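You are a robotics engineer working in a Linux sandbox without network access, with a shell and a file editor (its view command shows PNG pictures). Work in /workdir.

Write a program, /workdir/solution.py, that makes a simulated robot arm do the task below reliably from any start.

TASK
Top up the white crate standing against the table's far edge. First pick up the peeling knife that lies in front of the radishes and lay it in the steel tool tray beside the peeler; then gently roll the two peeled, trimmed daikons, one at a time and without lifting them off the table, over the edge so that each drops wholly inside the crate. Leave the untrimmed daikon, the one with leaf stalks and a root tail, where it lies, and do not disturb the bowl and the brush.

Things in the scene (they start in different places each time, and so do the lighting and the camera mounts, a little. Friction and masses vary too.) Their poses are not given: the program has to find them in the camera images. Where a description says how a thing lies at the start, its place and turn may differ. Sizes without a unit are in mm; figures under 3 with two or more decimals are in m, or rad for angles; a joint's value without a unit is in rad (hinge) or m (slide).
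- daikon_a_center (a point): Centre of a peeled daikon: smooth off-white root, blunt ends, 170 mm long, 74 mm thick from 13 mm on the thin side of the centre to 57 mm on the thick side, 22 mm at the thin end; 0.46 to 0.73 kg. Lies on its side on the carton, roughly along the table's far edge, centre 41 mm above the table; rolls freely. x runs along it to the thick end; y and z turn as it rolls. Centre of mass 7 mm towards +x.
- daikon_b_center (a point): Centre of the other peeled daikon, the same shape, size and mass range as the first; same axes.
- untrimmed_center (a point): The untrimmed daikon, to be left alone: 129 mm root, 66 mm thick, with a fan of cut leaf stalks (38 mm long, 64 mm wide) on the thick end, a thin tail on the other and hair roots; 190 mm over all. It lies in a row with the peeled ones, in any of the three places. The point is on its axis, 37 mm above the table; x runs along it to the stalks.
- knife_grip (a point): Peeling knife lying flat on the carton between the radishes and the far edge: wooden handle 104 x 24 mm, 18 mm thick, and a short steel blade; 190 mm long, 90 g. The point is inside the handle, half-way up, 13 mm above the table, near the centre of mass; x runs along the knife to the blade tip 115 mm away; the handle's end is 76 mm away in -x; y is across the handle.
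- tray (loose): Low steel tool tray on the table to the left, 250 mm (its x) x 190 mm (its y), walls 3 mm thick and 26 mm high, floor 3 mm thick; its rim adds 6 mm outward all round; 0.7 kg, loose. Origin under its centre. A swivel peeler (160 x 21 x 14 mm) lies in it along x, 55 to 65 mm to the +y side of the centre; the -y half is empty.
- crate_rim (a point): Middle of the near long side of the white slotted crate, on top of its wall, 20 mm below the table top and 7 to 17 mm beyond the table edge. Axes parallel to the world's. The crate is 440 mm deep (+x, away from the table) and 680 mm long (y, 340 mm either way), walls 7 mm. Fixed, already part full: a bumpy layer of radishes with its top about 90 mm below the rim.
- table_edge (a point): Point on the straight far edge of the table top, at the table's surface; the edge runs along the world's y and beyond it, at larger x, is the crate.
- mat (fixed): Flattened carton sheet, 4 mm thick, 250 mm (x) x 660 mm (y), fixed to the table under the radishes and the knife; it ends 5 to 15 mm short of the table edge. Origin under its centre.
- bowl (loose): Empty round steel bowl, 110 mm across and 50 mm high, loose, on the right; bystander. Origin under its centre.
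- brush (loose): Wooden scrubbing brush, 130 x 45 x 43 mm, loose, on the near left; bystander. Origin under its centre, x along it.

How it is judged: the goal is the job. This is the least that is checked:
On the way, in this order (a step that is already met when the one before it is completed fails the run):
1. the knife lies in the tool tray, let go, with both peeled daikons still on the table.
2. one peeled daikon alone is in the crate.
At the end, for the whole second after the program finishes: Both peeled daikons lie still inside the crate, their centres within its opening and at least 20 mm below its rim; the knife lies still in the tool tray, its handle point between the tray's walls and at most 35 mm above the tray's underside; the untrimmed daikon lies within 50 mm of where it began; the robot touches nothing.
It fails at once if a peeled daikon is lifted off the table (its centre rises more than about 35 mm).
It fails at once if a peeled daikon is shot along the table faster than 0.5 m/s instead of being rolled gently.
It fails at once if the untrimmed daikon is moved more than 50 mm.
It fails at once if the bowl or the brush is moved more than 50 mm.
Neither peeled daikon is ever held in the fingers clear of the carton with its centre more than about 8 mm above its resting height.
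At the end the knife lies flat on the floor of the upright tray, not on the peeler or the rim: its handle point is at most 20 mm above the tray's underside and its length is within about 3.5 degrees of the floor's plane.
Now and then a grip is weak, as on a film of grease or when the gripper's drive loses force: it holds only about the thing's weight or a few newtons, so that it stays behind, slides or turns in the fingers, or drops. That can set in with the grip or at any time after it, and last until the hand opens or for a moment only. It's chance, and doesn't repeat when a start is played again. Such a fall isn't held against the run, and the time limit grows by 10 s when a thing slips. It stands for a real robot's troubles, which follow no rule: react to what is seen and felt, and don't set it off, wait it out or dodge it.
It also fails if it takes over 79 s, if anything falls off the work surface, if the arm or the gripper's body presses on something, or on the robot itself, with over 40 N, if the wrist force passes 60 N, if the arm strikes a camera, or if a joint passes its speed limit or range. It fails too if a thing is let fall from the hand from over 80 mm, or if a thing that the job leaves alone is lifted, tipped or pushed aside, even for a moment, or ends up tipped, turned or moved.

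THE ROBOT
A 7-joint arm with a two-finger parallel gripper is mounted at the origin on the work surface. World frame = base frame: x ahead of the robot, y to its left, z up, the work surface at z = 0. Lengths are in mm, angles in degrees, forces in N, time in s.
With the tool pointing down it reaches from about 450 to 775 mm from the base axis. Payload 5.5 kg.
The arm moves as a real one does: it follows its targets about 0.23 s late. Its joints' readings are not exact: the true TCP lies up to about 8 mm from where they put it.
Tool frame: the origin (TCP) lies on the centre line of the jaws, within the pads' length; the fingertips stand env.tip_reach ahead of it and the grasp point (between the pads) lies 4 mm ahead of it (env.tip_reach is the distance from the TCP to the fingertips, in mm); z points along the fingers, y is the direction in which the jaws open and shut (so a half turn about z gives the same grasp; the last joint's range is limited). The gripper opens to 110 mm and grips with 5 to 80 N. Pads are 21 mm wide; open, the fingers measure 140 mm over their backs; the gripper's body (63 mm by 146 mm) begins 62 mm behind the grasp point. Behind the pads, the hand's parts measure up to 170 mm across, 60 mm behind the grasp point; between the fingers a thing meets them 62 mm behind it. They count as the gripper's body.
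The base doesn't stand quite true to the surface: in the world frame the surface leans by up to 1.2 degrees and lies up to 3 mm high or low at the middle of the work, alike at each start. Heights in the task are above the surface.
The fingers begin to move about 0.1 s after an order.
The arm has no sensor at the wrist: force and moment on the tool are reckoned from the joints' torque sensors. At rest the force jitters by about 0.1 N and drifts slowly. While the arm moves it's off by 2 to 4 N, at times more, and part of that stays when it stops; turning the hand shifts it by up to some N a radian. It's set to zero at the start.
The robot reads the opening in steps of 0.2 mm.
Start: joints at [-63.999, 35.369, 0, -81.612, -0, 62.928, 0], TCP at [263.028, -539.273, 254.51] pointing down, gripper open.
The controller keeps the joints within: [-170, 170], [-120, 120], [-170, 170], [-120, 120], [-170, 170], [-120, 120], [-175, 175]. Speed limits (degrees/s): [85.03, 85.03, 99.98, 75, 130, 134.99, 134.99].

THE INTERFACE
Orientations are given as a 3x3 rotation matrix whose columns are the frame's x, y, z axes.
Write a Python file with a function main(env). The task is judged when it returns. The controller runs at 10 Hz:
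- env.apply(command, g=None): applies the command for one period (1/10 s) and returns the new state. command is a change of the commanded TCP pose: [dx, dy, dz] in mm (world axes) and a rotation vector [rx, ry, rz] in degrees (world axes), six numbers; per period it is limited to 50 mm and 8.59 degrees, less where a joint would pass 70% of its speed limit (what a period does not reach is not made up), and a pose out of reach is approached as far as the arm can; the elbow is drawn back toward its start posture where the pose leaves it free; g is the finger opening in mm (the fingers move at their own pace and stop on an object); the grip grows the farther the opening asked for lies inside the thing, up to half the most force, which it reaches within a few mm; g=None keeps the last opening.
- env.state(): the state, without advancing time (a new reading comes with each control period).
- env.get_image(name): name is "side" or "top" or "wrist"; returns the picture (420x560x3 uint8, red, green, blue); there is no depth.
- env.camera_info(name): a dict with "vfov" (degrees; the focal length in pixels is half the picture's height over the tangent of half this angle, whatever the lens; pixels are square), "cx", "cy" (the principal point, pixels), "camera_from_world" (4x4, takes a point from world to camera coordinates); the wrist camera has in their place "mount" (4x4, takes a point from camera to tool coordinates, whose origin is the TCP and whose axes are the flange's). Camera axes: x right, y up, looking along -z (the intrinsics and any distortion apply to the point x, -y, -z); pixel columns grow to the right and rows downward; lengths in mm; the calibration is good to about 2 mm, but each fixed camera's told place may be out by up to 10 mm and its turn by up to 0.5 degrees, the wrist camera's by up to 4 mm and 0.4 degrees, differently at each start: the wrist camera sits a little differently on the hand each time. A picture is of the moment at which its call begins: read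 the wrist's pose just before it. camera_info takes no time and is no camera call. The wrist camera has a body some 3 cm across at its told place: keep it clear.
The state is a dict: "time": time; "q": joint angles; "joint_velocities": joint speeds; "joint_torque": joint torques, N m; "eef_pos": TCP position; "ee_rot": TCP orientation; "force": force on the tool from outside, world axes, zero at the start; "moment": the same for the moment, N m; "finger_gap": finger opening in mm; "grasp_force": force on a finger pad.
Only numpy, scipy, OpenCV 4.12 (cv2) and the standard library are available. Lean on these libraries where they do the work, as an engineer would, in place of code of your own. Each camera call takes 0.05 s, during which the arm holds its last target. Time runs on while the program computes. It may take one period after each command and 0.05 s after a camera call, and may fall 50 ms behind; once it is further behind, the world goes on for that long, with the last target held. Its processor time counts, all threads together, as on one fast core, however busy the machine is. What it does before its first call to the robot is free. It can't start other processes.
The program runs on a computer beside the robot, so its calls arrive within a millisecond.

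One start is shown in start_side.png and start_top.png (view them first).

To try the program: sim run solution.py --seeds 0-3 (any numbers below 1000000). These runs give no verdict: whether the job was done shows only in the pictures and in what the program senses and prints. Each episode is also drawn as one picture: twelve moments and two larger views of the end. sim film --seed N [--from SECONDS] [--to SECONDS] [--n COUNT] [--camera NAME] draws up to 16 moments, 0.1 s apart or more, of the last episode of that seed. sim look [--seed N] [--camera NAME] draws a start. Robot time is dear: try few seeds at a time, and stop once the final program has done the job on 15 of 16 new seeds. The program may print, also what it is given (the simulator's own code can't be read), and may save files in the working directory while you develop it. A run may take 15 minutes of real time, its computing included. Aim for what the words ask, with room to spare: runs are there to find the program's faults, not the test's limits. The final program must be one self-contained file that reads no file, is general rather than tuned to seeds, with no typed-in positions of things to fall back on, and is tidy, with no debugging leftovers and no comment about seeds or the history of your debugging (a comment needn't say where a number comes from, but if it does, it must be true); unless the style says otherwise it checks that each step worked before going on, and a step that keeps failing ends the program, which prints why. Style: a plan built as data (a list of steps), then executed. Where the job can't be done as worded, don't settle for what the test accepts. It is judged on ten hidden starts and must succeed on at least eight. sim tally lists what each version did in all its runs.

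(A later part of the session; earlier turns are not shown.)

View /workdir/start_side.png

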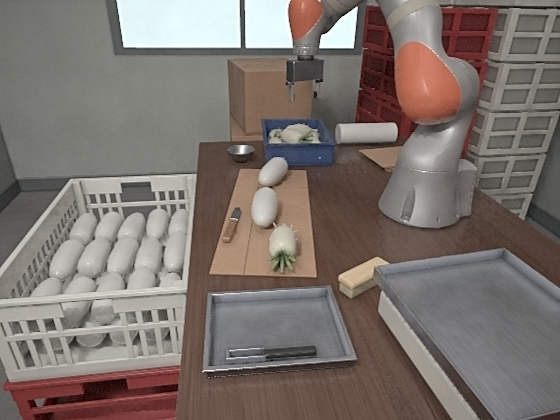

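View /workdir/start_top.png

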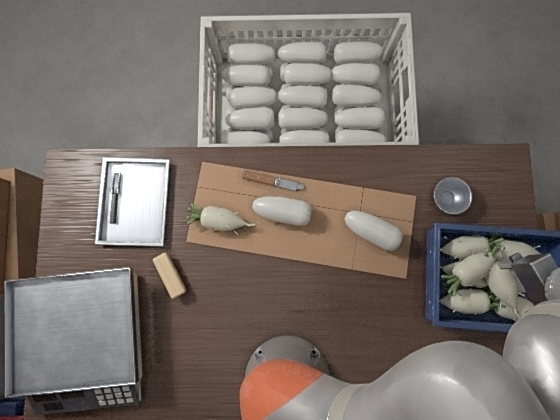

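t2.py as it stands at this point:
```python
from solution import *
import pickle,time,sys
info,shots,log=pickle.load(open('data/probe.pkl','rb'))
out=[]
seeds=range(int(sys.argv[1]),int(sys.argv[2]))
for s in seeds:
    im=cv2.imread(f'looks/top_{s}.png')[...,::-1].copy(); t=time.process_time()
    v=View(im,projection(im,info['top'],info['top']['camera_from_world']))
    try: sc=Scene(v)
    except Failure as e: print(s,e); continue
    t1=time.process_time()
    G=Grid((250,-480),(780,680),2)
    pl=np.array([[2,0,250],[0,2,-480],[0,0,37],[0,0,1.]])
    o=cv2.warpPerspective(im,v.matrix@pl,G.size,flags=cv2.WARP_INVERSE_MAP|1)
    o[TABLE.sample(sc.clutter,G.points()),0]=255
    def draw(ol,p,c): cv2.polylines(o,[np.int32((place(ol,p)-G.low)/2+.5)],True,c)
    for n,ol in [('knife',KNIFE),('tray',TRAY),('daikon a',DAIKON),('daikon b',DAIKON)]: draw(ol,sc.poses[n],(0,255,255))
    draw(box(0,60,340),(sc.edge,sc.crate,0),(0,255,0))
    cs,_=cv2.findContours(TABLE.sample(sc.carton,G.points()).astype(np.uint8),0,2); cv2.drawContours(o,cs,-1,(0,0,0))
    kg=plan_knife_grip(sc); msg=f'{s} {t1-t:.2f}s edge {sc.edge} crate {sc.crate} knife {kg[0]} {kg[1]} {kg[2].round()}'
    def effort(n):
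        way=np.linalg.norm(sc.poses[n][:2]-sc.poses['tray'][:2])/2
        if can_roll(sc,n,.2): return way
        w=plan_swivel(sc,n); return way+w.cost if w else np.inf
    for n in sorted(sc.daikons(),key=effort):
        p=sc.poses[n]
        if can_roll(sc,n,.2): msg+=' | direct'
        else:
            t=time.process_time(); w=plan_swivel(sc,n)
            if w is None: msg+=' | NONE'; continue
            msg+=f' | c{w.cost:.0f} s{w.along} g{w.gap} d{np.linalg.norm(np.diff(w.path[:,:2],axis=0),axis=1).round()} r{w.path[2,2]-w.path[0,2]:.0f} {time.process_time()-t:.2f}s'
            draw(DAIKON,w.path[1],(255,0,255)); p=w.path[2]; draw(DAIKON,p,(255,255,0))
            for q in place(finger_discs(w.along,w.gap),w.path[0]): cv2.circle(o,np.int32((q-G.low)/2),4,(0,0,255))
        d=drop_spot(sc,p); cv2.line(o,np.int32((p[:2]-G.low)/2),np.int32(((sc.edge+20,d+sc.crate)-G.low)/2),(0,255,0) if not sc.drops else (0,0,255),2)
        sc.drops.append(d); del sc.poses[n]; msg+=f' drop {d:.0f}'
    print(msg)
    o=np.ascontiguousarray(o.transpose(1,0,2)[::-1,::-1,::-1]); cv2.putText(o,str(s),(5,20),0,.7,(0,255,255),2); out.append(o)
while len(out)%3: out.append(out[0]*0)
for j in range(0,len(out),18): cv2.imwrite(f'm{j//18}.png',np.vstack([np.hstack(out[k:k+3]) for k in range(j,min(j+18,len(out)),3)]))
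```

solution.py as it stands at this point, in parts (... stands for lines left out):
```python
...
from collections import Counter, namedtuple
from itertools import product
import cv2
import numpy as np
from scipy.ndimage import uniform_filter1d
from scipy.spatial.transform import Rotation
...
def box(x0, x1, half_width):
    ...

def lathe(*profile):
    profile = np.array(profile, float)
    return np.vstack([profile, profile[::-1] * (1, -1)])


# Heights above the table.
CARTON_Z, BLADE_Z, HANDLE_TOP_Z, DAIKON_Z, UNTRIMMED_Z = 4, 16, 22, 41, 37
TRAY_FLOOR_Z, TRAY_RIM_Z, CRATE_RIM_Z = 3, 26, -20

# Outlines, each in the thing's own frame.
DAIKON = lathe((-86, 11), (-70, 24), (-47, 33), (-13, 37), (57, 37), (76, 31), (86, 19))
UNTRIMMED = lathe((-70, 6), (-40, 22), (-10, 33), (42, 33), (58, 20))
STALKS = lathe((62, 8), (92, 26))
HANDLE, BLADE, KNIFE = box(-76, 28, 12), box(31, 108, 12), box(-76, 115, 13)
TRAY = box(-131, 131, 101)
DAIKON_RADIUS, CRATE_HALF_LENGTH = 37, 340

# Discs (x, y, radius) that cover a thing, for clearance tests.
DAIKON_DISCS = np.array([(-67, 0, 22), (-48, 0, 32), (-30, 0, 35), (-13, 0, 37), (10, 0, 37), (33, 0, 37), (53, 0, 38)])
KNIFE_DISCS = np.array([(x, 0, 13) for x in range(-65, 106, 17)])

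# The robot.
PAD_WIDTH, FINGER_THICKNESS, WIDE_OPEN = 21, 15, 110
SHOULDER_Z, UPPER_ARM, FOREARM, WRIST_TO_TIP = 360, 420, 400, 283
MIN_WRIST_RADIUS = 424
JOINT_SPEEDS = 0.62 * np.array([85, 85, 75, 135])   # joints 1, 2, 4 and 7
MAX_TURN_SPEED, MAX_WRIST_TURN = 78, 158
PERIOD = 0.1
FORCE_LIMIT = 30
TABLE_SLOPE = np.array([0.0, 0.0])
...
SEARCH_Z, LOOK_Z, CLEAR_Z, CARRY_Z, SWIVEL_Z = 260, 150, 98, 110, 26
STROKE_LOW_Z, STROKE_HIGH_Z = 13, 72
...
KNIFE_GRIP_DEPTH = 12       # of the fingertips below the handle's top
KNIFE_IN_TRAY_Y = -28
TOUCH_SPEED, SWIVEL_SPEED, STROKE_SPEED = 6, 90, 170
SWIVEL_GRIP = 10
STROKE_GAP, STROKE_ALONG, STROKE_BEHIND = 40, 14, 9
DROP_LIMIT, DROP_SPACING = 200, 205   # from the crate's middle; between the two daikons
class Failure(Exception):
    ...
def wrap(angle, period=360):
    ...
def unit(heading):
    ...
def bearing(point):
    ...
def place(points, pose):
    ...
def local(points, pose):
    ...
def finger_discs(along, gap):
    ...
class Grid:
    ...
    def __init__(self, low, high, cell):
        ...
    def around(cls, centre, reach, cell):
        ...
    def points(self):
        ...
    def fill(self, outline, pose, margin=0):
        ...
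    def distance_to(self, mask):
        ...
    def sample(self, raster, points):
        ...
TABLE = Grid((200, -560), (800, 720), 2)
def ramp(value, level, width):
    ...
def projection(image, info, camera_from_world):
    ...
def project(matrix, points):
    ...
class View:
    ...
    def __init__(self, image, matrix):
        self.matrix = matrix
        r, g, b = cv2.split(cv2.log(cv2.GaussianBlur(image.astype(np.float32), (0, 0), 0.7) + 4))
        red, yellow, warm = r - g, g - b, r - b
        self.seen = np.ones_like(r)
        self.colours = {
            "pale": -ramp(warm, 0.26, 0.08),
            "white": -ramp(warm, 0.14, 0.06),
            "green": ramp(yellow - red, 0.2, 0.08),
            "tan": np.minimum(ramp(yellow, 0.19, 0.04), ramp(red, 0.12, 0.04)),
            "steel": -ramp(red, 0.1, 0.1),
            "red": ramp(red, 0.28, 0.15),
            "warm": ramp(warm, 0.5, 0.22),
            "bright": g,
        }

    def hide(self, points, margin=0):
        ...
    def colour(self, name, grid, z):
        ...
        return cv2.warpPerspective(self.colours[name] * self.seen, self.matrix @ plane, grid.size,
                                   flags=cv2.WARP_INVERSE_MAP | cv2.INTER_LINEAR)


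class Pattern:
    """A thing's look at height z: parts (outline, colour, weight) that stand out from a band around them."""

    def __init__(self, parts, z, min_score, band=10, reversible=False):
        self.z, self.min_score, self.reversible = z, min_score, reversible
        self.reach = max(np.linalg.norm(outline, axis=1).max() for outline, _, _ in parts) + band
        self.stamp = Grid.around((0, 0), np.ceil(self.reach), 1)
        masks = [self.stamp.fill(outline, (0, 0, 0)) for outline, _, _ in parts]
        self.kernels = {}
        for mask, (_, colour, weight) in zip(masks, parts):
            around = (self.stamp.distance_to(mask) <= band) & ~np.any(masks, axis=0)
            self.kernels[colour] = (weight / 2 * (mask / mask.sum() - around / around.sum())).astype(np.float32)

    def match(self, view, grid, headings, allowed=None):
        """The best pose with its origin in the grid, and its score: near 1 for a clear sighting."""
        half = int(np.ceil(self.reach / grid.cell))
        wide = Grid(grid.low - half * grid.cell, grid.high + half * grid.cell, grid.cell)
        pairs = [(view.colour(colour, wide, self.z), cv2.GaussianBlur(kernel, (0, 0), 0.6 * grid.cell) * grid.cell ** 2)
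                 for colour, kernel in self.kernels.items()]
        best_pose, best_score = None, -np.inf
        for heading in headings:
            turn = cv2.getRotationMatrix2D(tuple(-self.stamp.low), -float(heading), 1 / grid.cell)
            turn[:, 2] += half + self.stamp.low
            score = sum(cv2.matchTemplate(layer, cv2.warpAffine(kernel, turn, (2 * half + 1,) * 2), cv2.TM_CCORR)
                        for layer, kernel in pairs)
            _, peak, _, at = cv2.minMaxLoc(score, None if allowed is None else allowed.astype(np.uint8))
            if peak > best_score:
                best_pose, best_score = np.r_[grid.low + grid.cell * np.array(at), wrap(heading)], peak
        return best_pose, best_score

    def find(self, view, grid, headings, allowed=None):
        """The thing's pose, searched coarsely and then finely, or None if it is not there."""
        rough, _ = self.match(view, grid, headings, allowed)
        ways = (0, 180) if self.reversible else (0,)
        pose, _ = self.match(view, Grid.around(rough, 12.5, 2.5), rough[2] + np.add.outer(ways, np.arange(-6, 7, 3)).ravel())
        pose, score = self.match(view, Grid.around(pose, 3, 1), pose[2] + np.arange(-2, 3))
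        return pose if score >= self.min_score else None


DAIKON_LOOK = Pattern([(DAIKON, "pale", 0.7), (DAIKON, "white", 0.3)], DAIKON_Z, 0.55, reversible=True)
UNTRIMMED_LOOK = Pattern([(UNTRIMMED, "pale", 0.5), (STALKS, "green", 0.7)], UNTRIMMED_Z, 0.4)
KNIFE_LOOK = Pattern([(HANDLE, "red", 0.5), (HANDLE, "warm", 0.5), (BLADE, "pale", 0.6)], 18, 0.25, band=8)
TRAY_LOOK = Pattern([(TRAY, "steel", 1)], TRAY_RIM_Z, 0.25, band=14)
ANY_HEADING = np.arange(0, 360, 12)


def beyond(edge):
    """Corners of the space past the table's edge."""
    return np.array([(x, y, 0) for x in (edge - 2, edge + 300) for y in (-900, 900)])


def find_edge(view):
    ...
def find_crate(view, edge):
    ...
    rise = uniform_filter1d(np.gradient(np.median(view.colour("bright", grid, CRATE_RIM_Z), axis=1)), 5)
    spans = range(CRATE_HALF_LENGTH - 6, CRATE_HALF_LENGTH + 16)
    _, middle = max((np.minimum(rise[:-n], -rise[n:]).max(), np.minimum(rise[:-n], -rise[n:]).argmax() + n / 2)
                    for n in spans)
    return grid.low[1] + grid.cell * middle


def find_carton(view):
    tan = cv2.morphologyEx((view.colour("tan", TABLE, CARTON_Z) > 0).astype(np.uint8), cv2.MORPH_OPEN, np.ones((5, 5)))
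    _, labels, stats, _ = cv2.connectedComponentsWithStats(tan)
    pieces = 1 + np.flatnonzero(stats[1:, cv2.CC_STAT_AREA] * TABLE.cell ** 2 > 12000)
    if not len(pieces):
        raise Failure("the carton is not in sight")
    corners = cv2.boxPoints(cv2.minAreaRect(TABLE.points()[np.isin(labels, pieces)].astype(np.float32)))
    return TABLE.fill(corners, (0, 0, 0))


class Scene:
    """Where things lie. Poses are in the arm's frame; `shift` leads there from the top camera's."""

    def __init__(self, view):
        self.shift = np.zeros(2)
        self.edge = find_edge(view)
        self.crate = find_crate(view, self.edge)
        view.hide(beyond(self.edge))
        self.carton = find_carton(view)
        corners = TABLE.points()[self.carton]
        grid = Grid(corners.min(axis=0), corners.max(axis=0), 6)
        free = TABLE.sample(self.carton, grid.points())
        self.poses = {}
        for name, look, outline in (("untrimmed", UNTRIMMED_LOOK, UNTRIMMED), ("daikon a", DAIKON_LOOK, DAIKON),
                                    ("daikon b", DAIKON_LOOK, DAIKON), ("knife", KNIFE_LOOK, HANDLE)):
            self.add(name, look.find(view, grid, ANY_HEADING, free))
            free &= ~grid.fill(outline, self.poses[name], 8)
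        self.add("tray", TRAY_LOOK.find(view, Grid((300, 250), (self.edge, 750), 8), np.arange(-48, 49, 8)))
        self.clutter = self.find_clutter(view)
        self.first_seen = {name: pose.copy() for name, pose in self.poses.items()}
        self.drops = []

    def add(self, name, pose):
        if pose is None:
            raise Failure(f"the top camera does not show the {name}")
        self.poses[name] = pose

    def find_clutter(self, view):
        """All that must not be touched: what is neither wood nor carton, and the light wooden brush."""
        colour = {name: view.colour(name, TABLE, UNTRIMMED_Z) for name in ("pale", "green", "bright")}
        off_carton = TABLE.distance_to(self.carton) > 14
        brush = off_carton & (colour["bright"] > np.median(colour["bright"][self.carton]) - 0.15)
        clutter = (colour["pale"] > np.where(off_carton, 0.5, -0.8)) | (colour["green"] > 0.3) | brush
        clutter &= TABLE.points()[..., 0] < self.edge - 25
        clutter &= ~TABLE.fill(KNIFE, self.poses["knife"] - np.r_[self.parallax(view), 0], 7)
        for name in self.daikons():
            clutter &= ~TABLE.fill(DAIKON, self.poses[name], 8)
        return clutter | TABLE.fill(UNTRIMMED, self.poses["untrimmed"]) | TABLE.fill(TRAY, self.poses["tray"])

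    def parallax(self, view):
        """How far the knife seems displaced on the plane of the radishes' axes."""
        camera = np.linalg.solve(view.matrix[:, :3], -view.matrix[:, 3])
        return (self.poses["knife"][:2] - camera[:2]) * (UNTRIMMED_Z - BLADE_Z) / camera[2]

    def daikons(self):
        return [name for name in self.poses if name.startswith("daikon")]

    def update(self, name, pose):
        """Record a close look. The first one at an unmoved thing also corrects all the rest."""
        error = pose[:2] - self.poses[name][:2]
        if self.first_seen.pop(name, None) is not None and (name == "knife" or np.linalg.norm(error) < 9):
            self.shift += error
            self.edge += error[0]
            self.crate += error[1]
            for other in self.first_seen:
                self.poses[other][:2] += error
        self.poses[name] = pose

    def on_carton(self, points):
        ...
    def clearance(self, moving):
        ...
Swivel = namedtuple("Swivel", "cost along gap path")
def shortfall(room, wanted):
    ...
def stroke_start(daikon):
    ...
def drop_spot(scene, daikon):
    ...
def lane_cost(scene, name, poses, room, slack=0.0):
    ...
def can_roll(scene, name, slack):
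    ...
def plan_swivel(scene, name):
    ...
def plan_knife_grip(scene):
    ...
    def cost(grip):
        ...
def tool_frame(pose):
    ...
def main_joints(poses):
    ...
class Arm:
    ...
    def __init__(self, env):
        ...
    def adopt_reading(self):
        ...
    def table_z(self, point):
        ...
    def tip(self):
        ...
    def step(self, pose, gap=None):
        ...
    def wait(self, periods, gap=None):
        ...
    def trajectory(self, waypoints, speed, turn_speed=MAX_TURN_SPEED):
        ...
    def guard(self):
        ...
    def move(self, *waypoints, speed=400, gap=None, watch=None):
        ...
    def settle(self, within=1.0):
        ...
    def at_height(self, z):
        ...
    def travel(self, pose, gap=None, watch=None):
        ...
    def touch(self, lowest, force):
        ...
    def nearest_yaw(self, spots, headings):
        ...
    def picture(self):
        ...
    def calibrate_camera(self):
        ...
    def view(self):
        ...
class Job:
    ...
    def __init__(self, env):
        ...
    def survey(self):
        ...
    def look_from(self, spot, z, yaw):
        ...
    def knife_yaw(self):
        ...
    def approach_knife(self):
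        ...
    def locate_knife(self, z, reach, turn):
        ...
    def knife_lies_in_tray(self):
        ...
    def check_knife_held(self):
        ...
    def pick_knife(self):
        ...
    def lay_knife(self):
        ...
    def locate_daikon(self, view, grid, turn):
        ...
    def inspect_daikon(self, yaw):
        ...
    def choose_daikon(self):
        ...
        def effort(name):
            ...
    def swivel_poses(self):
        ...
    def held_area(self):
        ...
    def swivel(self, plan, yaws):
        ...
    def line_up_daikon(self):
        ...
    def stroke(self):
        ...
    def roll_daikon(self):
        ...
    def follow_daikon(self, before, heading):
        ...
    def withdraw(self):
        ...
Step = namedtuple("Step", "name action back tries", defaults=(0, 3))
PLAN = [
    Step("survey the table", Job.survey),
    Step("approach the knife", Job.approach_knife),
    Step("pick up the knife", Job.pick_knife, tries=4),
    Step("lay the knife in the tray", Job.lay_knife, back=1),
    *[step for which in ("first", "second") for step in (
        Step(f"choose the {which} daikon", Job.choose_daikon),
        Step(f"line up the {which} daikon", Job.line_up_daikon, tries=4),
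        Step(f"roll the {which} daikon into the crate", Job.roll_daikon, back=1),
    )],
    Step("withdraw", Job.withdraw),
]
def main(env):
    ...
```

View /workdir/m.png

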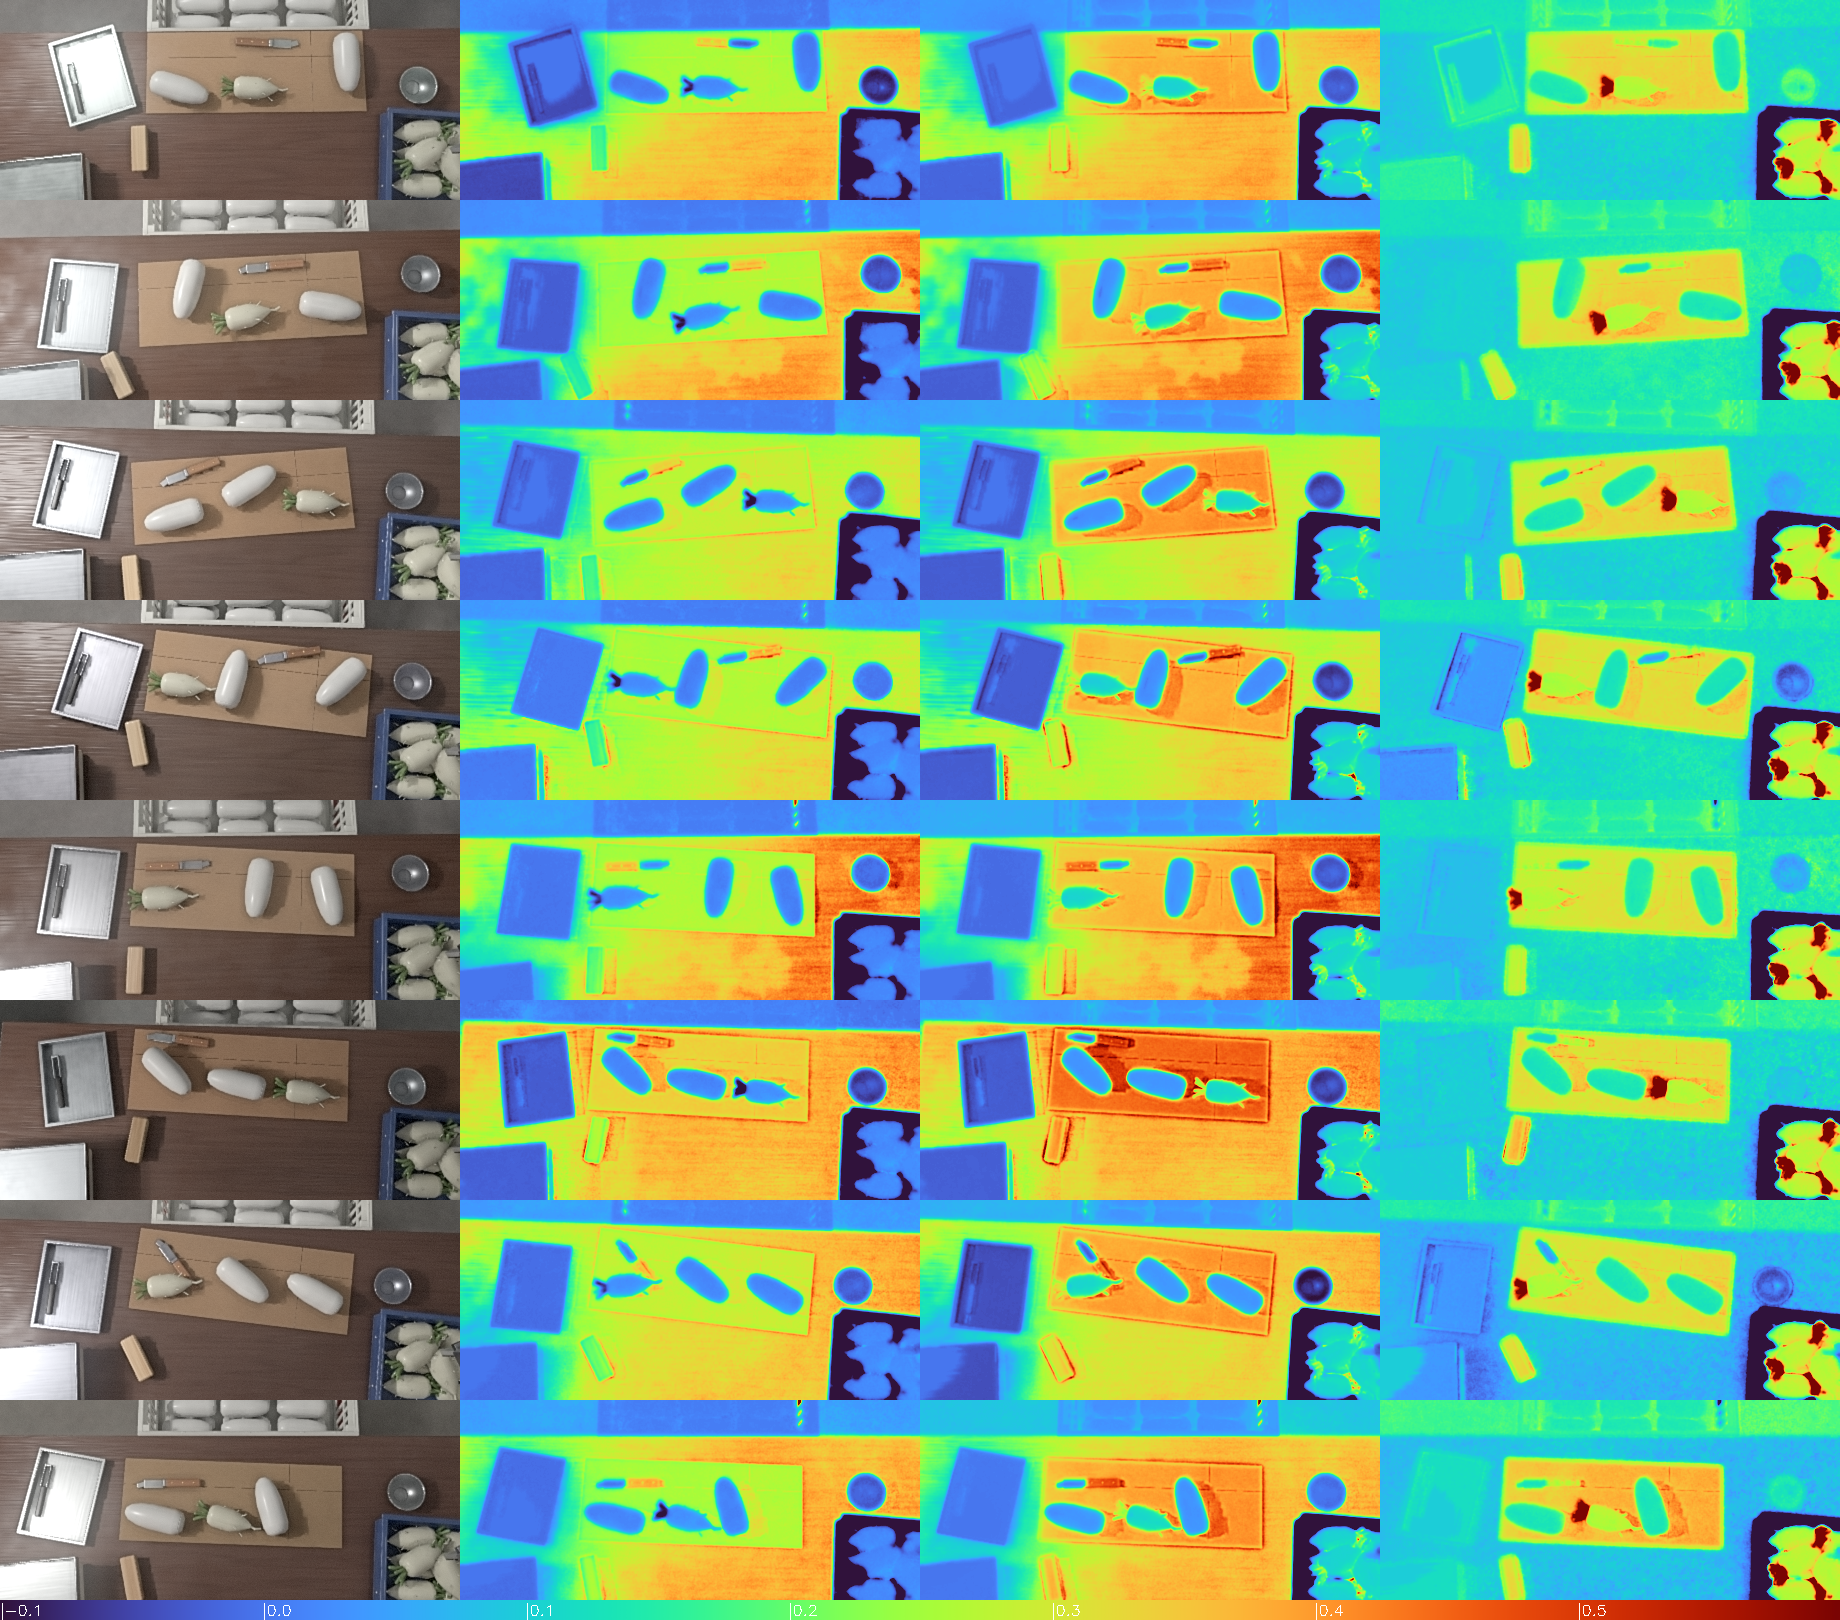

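```bash
cd /workdir; python3 - <<'E'
s=open('solution.py').read()
def rep(a,b):
    global s
    assert s.count(a)==1,(s.count(a),a)
    s=s.replace(a,b)
def between(a,b,new):
    global s
    i=s.index(a); j=s.index(b,i); s=s[:i]+new+s[j:]
rep("CARTON_Z, BLADE_Z, HANDLE_TOP_Z, DAIKON_Z, UNTRIMMED_Z = 4, 16, 22, 41, 37","CARTON_Z, KNIFE_Z, HANDLE_TOP_Z, DAIKON_Z, UNTRIMMED_Z = 4, 18, 22, 41, 37")
rep("TRAY_FLOOR_Z, TRAY_RIM_Z, CRATE_RIM_Z = 3, 26, -20","TRAY_FLOOR_Z, TRAY_RIM_Z, BRUSH_Z, BOWL_Z, CRATE_RIM_Z = 3, 26, 40, 46, -20")
rep("HANDLE, BLADE, KNIFE =","UNTRIMMED_WHOLE = lathe((-104, 13), (-70, 9), (-40, 25), (-10, 34), (42, 34), (60, 24), (88, 33), (100, 14))\nHANDLE, BLADE, KNIFE =")
rep("TRAY = box(-131, 131, 101)\n","TRAY, CARTON, BRUSH = box(-131, 131, 101), box(-125, 125, 330), box(-65, 65, 23)\nBOWL = lathe(*[(-56 * np.cos(a), 56 * np.sin(a)) for a in np.linspace(0.15, np.pi - 0.15, 10)])\n")
between('            "tan": np.minimum','        }\n','''            "tan": ramp(yellow - red / 2, 0.07, 0.12),
            "steel": -ramp(red, 0.1, 0.12),
            "blue": -ramp(warm, -0.2, 0.1),
            "red": ramp(red, 0.25, 0.15),
            "warm": ramp(warm, 0.47, 0.22),
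            "bright": ramp(g, np.median(g[::4, ::4]), 1.2),
''')
between("    def __init__(self, parts, z, min_score","    def match",'''    def __init__(self, parts, z, min_score, band=10, cell=1, reversible=False):
        self.z, self.min_score, self.cell, self.reversible = z, min_score, cell, reversible
        self.reach = max(np.linalg.norm(outline, axis=1).max() for outline, _, _ in parts) + band
        self.stamp = Grid.around((0, 0), cell * np.ceil(self.reach / cell), cell)
        masks = [self.stamp.fill(outline, (0, 0, 0)) for outline, _, _ in parts]
        self.kernels = {}
        for mask, (_, colour, weight) in zip(masks, parts):
            around = (self.stamp.distance_to(mask) <= band) & ~np.any(masks, axis=0)
            self.kernels[colour] = (weight / 2 * (mask / mask.sum() - around / around.sum())).astype(np.float32)

''')
between("        pairs = [(view","            score = sum",'''        scale, middle = grid.cell / self.cell, -self.stamp.low / self.cell
        pairs = [(view.colour(colour, wide, self.z), cv2.GaussianBlur(kernel, (0, 0), 0.6 * scale) * scale ** 2)
                 for colour, kernel in self.kernels.items()]
        best_pose, best_score = None, -np.inf
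        for heading in headings:
            turn = cv2.getRotationMatrix2D(tuple(middle), -float(heading), 1 / scale)
            turn[:, 2] += half - middle
''')
between("        ways = (0, 180)","def beyond",'''        turns = np.add.outer((0, 180) if self.reversible else 0, np.arange(-6, 7, 3)).ravel()
        pose, _ = self.match(view, Grid.around(rough, 12.5 * self.cell, 2.5 * self.cell), rough[2] + turns)
        pose, score = self.match(view, Grid.around(pose, 3 * self.cell, self.cell), pose[2] + np.arange(-2, 3))
        return pose if score >= self.min_score else None


DAIKON_LOOK = Pattern([(DAIKON, "pale", 0.7), (DAIKON, "white", 0.3)], DAIKON_Z, 0.42, cell=1.25, reversible=True)
UNTRIMMED_LOOK = Pattern([(UNTRIMMED, "pale", 0.5), (STALKS, "green", 0.7)], UNTRIMMED_Z, 0.3, cell=1.25)
KNIFE_LOOK = Pattern([(HANDLE, "red", 0.6), (HANDLE, "warm", 0.4), (HANDLE, "tan", 0.3), (BLADE, "pale", 0.6)],
                     KNIFE_Z, 0.2, band=8, cell=1.25)
TRAY_LOOK = Pattern([(TRAY, "steel", 1), (TRAY, "bright", 0.7)], TRAY_RIM_Z, 0.2, band=14, cell=2.5)
CARTON_LOOK = Pattern([(CARTON, "tan", 1)], CARTON_Z, 0.25, band=24, cell=4)
BRUSH_LOOK = Pattern([(BRUSH, "tan", 1)], BRUSH_Z, 0.2, cell=3)
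BOWL_LOOK = Pattern([(BOWL, "steel", 1)], BOWL_Z, 0.2, cell=3)
ANY_HEADING = np.arange(0, 360, 12)


''')
between("def find_carton","    def daikons",'''class Scene:
    """Where things lie. Poses are in the arm's frame; `shift` leads there from the top camera's."""

    def __init__(self, view):
        def find(name, look, grid, headings, allowed=None):
            pose = look.find(view, grid, headings, allowed)
            if pose is None:
                raise Failure(f"the top camera does not show the {name}")
            return pose

        self.shift, self.drops = np.zeros(2), []
        self.edge = find_edge(view)
        self.crate = find_crate(view, self.edge)
        view.hide(beyond(self.edge))
        carton = find("carton", CARTON_LOOK, Grid((300, -250), (self.edge, 250), 12), np.arange(-36, 37, 6))
        self.carton = TABLE.fill(CARTON, carton)

        corners = place(CARTON, carton)
        grid = Grid(corners.min(axis=0), corners.max(axis=0), 6)
        free, self.poses = grid.fill(CARTON, carton), {}
        for name, look, outline in (("untrimmed", UNTRIMMED_LOOK, UNTRIMMED), ("daikon a", DAIKON_LOOK, DAIKON),
                                    ("daikon b", DAIKON_LOOK, DAIKON), ("knife", KNIFE_LOOK, HANDLE)):
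            self.poses[name] = find(name, look, grid, ANY_HEADING, free)
            free &= ~grid.fill(outline, self.poses[name], 8)

        left = Grid((150, carton[1] + 200), (self.edge, 750), 9)
        right = Grid((300, -700), (self.edge, carton[1] - 300), 9)
        self.poses["tray"] = find("tray", TRAY_LOOK, left, np.arange(-48, 49, 8), left.points()[..., 0] > 350)
        brush = find("brush", BRUSH_LOOK, left, np.arange(0, 180, 15), ~left.fill(CARTON, carton, 15))
        bowl = find("bowl", BOWL_LOOK, right, [0])
        self.clutter = (TABLE.fill(UNTRIMMED_WHOLE, self.poses["untrimmed"]) | TABLE.fill(TRAY, self.poses["tray"])
                        | TABLE.fill(BRUSH, brush, 4) | TABLE.fill(BOWL, bowl, 4)
                        | (~self.carton & (view.colour("blue", TABLE, DAIKON_Z) > 0.5)))
        self.unvisited = set(self.poses)

''')
rep('''        if self.first_seen.pop(name, None) is not None and (name''','''        first_look = name in self.unvisited
        self.unvisited.discard(name)
        if first_look and (name''')
rep("for other in self.first_seen:","for other in self.unvisited:")
open('solution.py','w').write(s)
E
sed -i 's/^out=\[\]/out=[]; SC=[]\nom=Pattern.match\ndef mm(self,view,grid,h,allowed=None):\n    r=om(self,view,grid,h,allowed)\n    if grid.cell==self.cell: SC.append(round(r[1],2))\n    return r\nPattern.match=mm/; s/    print(msg)/    print(msg,SC); SC.clear()/' t2.py
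python3 t2.py 0 36
```

View /workdir/m0.png

View /workdir/m1.png

```text
0 the top camera does not show the carton
1 1.64s edge 646.0 crate -47.0 knife 0 46 [0. 0.] | c235 s14 g96 d[ 30. 160.] r35 0.07s drop -22 | c154 s14 g96 d[ 0. 91.] r4 0.06s drop 195 [0.22, 0.31, 0.82, 0.87, 0.86, 0.53, 0.84, 0.27, 0.66]
2 1.57s edge 682.0 crate -45.0 knife 0 40 [0. 0.] | c30 s14 g96 d[ 0. 30.] r0 0.09s drop 34 | c48 s14 g96 d[ 0. 15.] r-13 0.06s drop -180 [0.38, 0.81, 0.87, 0.86, 0.56, 0.72, 0.25, 0.77]
3 1.31s edge 704.0 crate -74.0 knife 0 46 [10.  0.] | c31 s14 g96 d[ 0. 21.] r10 0.09s drop 66 | c89 s14 g96 d[0. 0.] r-89 0.10s drop -145 [0.34, 0.78, 0.86, 0.82, 0.44, 0.76, 0.27, 0.63]
4 1.24s edge 672.0 crate -51.0 knife 0 46 [0. 0.] | c171 s14 g96 d[ 0. 87.] r50 0.08s drop -21 | c151 s14 g96 d[ 0. 15.] r-84 0.07s drop 188 [0.38, 0.76, 0.88, 0.86, 0.47, 0.73, 0.33, 0.66]
5 1.22s edge 692.0 crate -9.0 knife 0 46 [0. 0.] | direct drop 154 | c149 s14 g96 d[ 0. 15.] r-61 0.09s drop -193 [0.35, 0.74, 0.87, 0.81, 0.52, 0.72, 0.26, 0.66]
6 1.26s edge 672.0 crate -37.0 knife 0 46 [0. 0.] | c226 s14 g96 d[ 0. 34.] r-39 0.06s drop 194 | c138 s14 g96 d[ 0. 85.] r-50 0.06s drop -11 [0.32, 0.72, 0.82, 0.83, 0.45, 0.67, 0.34, 0.53]
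7 1.27s edge 684.0 crate -44.0 knife 0 46 [10.  0.] | direct drop -42 | c247 s28 g96 d[30. 86.] r76 0.06s drop 168 [0.37, 0.79, 0.84, 0.84, 0.48, 0.98, 0.31, 0.81]
8 1.30s edge 686.0 crate -47.0 knife 0 46 [0. 0.] | c49 s14 g96 d[ 0. 42.] r-7 0.12s drop -24 | c166 s14 g96 d[ 0. 45.] r75 0.10s drop 182 [0.36, 0.78, 0.88, 0.87, 0.48, 0.89, 0.25, 0.83]
9 1.47s edge 682.0 crate -27.0 knife 0 46 [0. 0.] | direct drop -139 | c210 s14 g96 d[70. 27.] r56 0.13s drop 190 [0.36, 0.84, 0.86, 0.85, 0.57, 0.96, 0.3, 0.81]
10 1.41s edge 704.0 crate -48.0 knife 16 46 [25.  0.] | c55 s14 g96 d[0. 0.] r37 0.07s drop 52 | c29 s14 g96 d[0. 0.] r29 0.06s drop -153 [0.35, 0.79, 0.86, 0.84, 0.46, 0.56, 0.29, 0.81]
11 1.35s edge 680.0 crate -59.0 knife 0 46 [0. 0.] | c160 s14 g96 d[70. 63.] r13 0.06s drop -24 | c179 s14 g96 d[ 0. 45.] r81 0.09s drop 189 [0.3, 0.77, 0.86, 0.86, 0.61, 0.73, 0.26, 0.75]
12 1.42s edge 682.0 crate -9.0 knife 0 46 [0. 0.] | c344 s14 g96 d[  0. 117.] r-83 0.11s drop 194 | NONE [0.27, 0.8, 0.85, 0.81, 0.52, 0.71, 0.22, 0.67]
13 the top camera does not show the carton
14 1.38s edge 706.0 crate -17.0 knife 0 46 [0. 0.] | c272 s7 g96 d[70. 46.] r-68 0.05s drop 25 | c133 s14 g96 d[ 0. 45.] r-37 0.04s drop -187 [0.25, 0.27, 0.79, 0.8, 0.8, 0.49, 0.56, 0.25, 0.6]
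15 1.24s edge 692.0 crate -46.0 knife 0 46 [0. 0.] | c100 s14 g96 d[0. 0.] r15 0.08s drop 194 | c105 s14 g96 d[ 0. 15.] r53 0.10s drop -194 [0.31, 0.85, 0.84, 0.84, 0.44, 0.66, 0.24, 0.74]
16 1.45s edge 674.0 crate -70.0 knife 0 46 [0. 0.] | c139 s14 g96 d[30. 98.] r-4 0.07s drop -23 | c217 s14 g96 d[ 0. 76.] r86 0.06s drop 191 [0.38, 0.76, 0.87, 0.86, 0.58, 1.06, 0.25, 0.83]
17 1.29s edge 694.0 crate -69.0 knife 0 46 [0. 0.] | c123 s14 g96 d[0. 0.] r-17 0.08s drop 189 | c184 s14 g96 d[ 0. 42.] r-89 0.04s drop -19 [0.31, 0.69, 0.83, 0.83, 0.42, 0.66, 0.24, 0.73]
18 1.19s edge 704.0 crate -67.0 knife 0 46 [0. 0.] | c150 s14 g96 d[70. 48.] r7 0.07s drop -31 | c284 s14 g96 d[  0. 106.] r-90 0.07s drop 197 [0.3, 0.76, 0.85, 0.62, 0.44, 0.78, 0.31, 0.71]
19 1.53s edge 676.0 crate 0.0 knife 0 46 [0. 0.] | c216 s14 g96 d[ 70. 118.] r4 0.09s drop 158 | c154 s7 g96 d[ 0. 34.] r73 0.12s drop -105 [0.43, 0.76, 0.88, 0.8, 0.48, 0.44, 0.28, 0.79]
20 1.45s edge 694.0 crate -35.0 knife 0 46 [0. 0.] | c117 s14 g96 d[30.  7.] r30 0.05s drop 33 | direct drop -202 [0.31, 0.8, 0.86, 0.76, 0.5, 0.62, 0.26, 0.53]
21 the top camera does not show the carton
22 1.27s edge 692.0 crate -53.0 knife 0 46 [0. 0.] | c79 s14 g96 d[ 0. 15.] r-10 0.06s drop 190 | c93 s14 g96 d[ 0. 15.] r-16 0.05s drop -198 [0.22, 0.29, 0.77, 0.78, 0.75, 0.38, 0.93, 0.31, 0.72]
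23 1.33s edge 700.0 crate -21.0 knife 0 46 [0. 0.] | c281 s14 g96 d[70. 23.] r74 0.13s drop 183 | c201 s14 g96 d[ 70. 120.] r11 0.07s drop -29 [0.36, 0.75, 0.87, 0.89, 0.53, 0.8, 0.35, 0.74]
24 1.51s edge 682.0 crate -37.0 knife 0 46 [0. 0.] | c116 s14 g96 d[ 0. 81.] r-16 0.08s drop 179 | c90 s14 g96 d[ 0. 21.] r34 0.08s drop -189 [0.34, 0.87, 0.87, 0.88, 0.61, 0.87, 0.31, 0.72]
25 the top camera does not show the brush
26 1.17s edge 676.0 crate -54.0 knife 0 46 [0. 0.] | c119 s14 g96 d[ 0. 85.] r-34 0.05s drop -21 | c111 s14 g96 d[ 0. 34.] r-26 0.06s drop 188 [0.28, 0.8, 0.84, 0.8, 0.41, 0.67, 0.19, 0.33, 0.77, 0.85, 0.86, 0.47, 0.48, 0.27, 0.62]
27 1.20s edge 704.0 crate -58.0 knife 0 46 [0. 0.] | c214 s14 g96 d[ 70. 129.] r12 0.05s drop -22 | c157 s14 g96 d[ 0. 62.] r34 0.07s drop 197 [0.29, 0.76, 0.87, 0.89, 0.44, 0.95, 0.31, 0.78]
28 1.35s edge 670.0 crate -39.0 knife 0 46 [0. 0.] | c58 s14 g96 d[ 0. 30.] r-5 0.06s drop 54 | c99 s14 g96 d[ 0. 15.] r83 0.07s drop -161 [0.41, 0.8, 0.88, 0.88, 0.58, 0.86, 0.33, 0.75]
29 1.28s edge 692.0 crate -43.0 knife 0 46 [0. 0.] | c182 s14 g96 d[ 0. 45.] r-32 0.04s drop 189 | c322 s14 g96 d[ 70. 104.] r86 0.04s drop -24 [0.33, 0.67, 0.84, 0.84, 0.49, 0.82, 0.33, 0.66]
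30 1.33s edge 680.0 crate -41.0 knife 0 46 [0. 0.] | direct drop 179 | direct drop -194 [0.36, 0.77, 0.82, 0.79, 0.53, 0.66, 0.34, 0.74]
31 the top camera does not show the brush
32 1.47s edge 714.0 crate -27.0 knife 4 46 [0. 0.] | c24 s14 g96 d[0. 0.] r-24 0.07s drop 61 | direct drop -142 [0.25, 0.78, 0.88, 0.87, 0.53, 0.85, 0.12, 0.29, 0.79, 0.85, 0.87, 0.57, 0.63, 0.37, 0.71]
33 the top camera does not show the carton
34 1.08s edge 676.0 crate -30.0 knife 0 46 [0. 0.] | c113 s14 g96 d[ 0. 42.] r-32 0.07s drop 198 | c58 s14 g96 d[ 0. 15.] r-26 0.07s drop -177 [0.23, 0.38, 0.85, 0.86, 0.86, 0.55, 0.69, 0.3, 0.73]
35 the top camera does not show the carton
/workdir/solution.py:128: RuntimeWarning: overflow encountered in multiply
  return self.cell * cv2.distanceTransform((mask == 0).astype(np.uint8), cv2.DIST_L2, 5)
```

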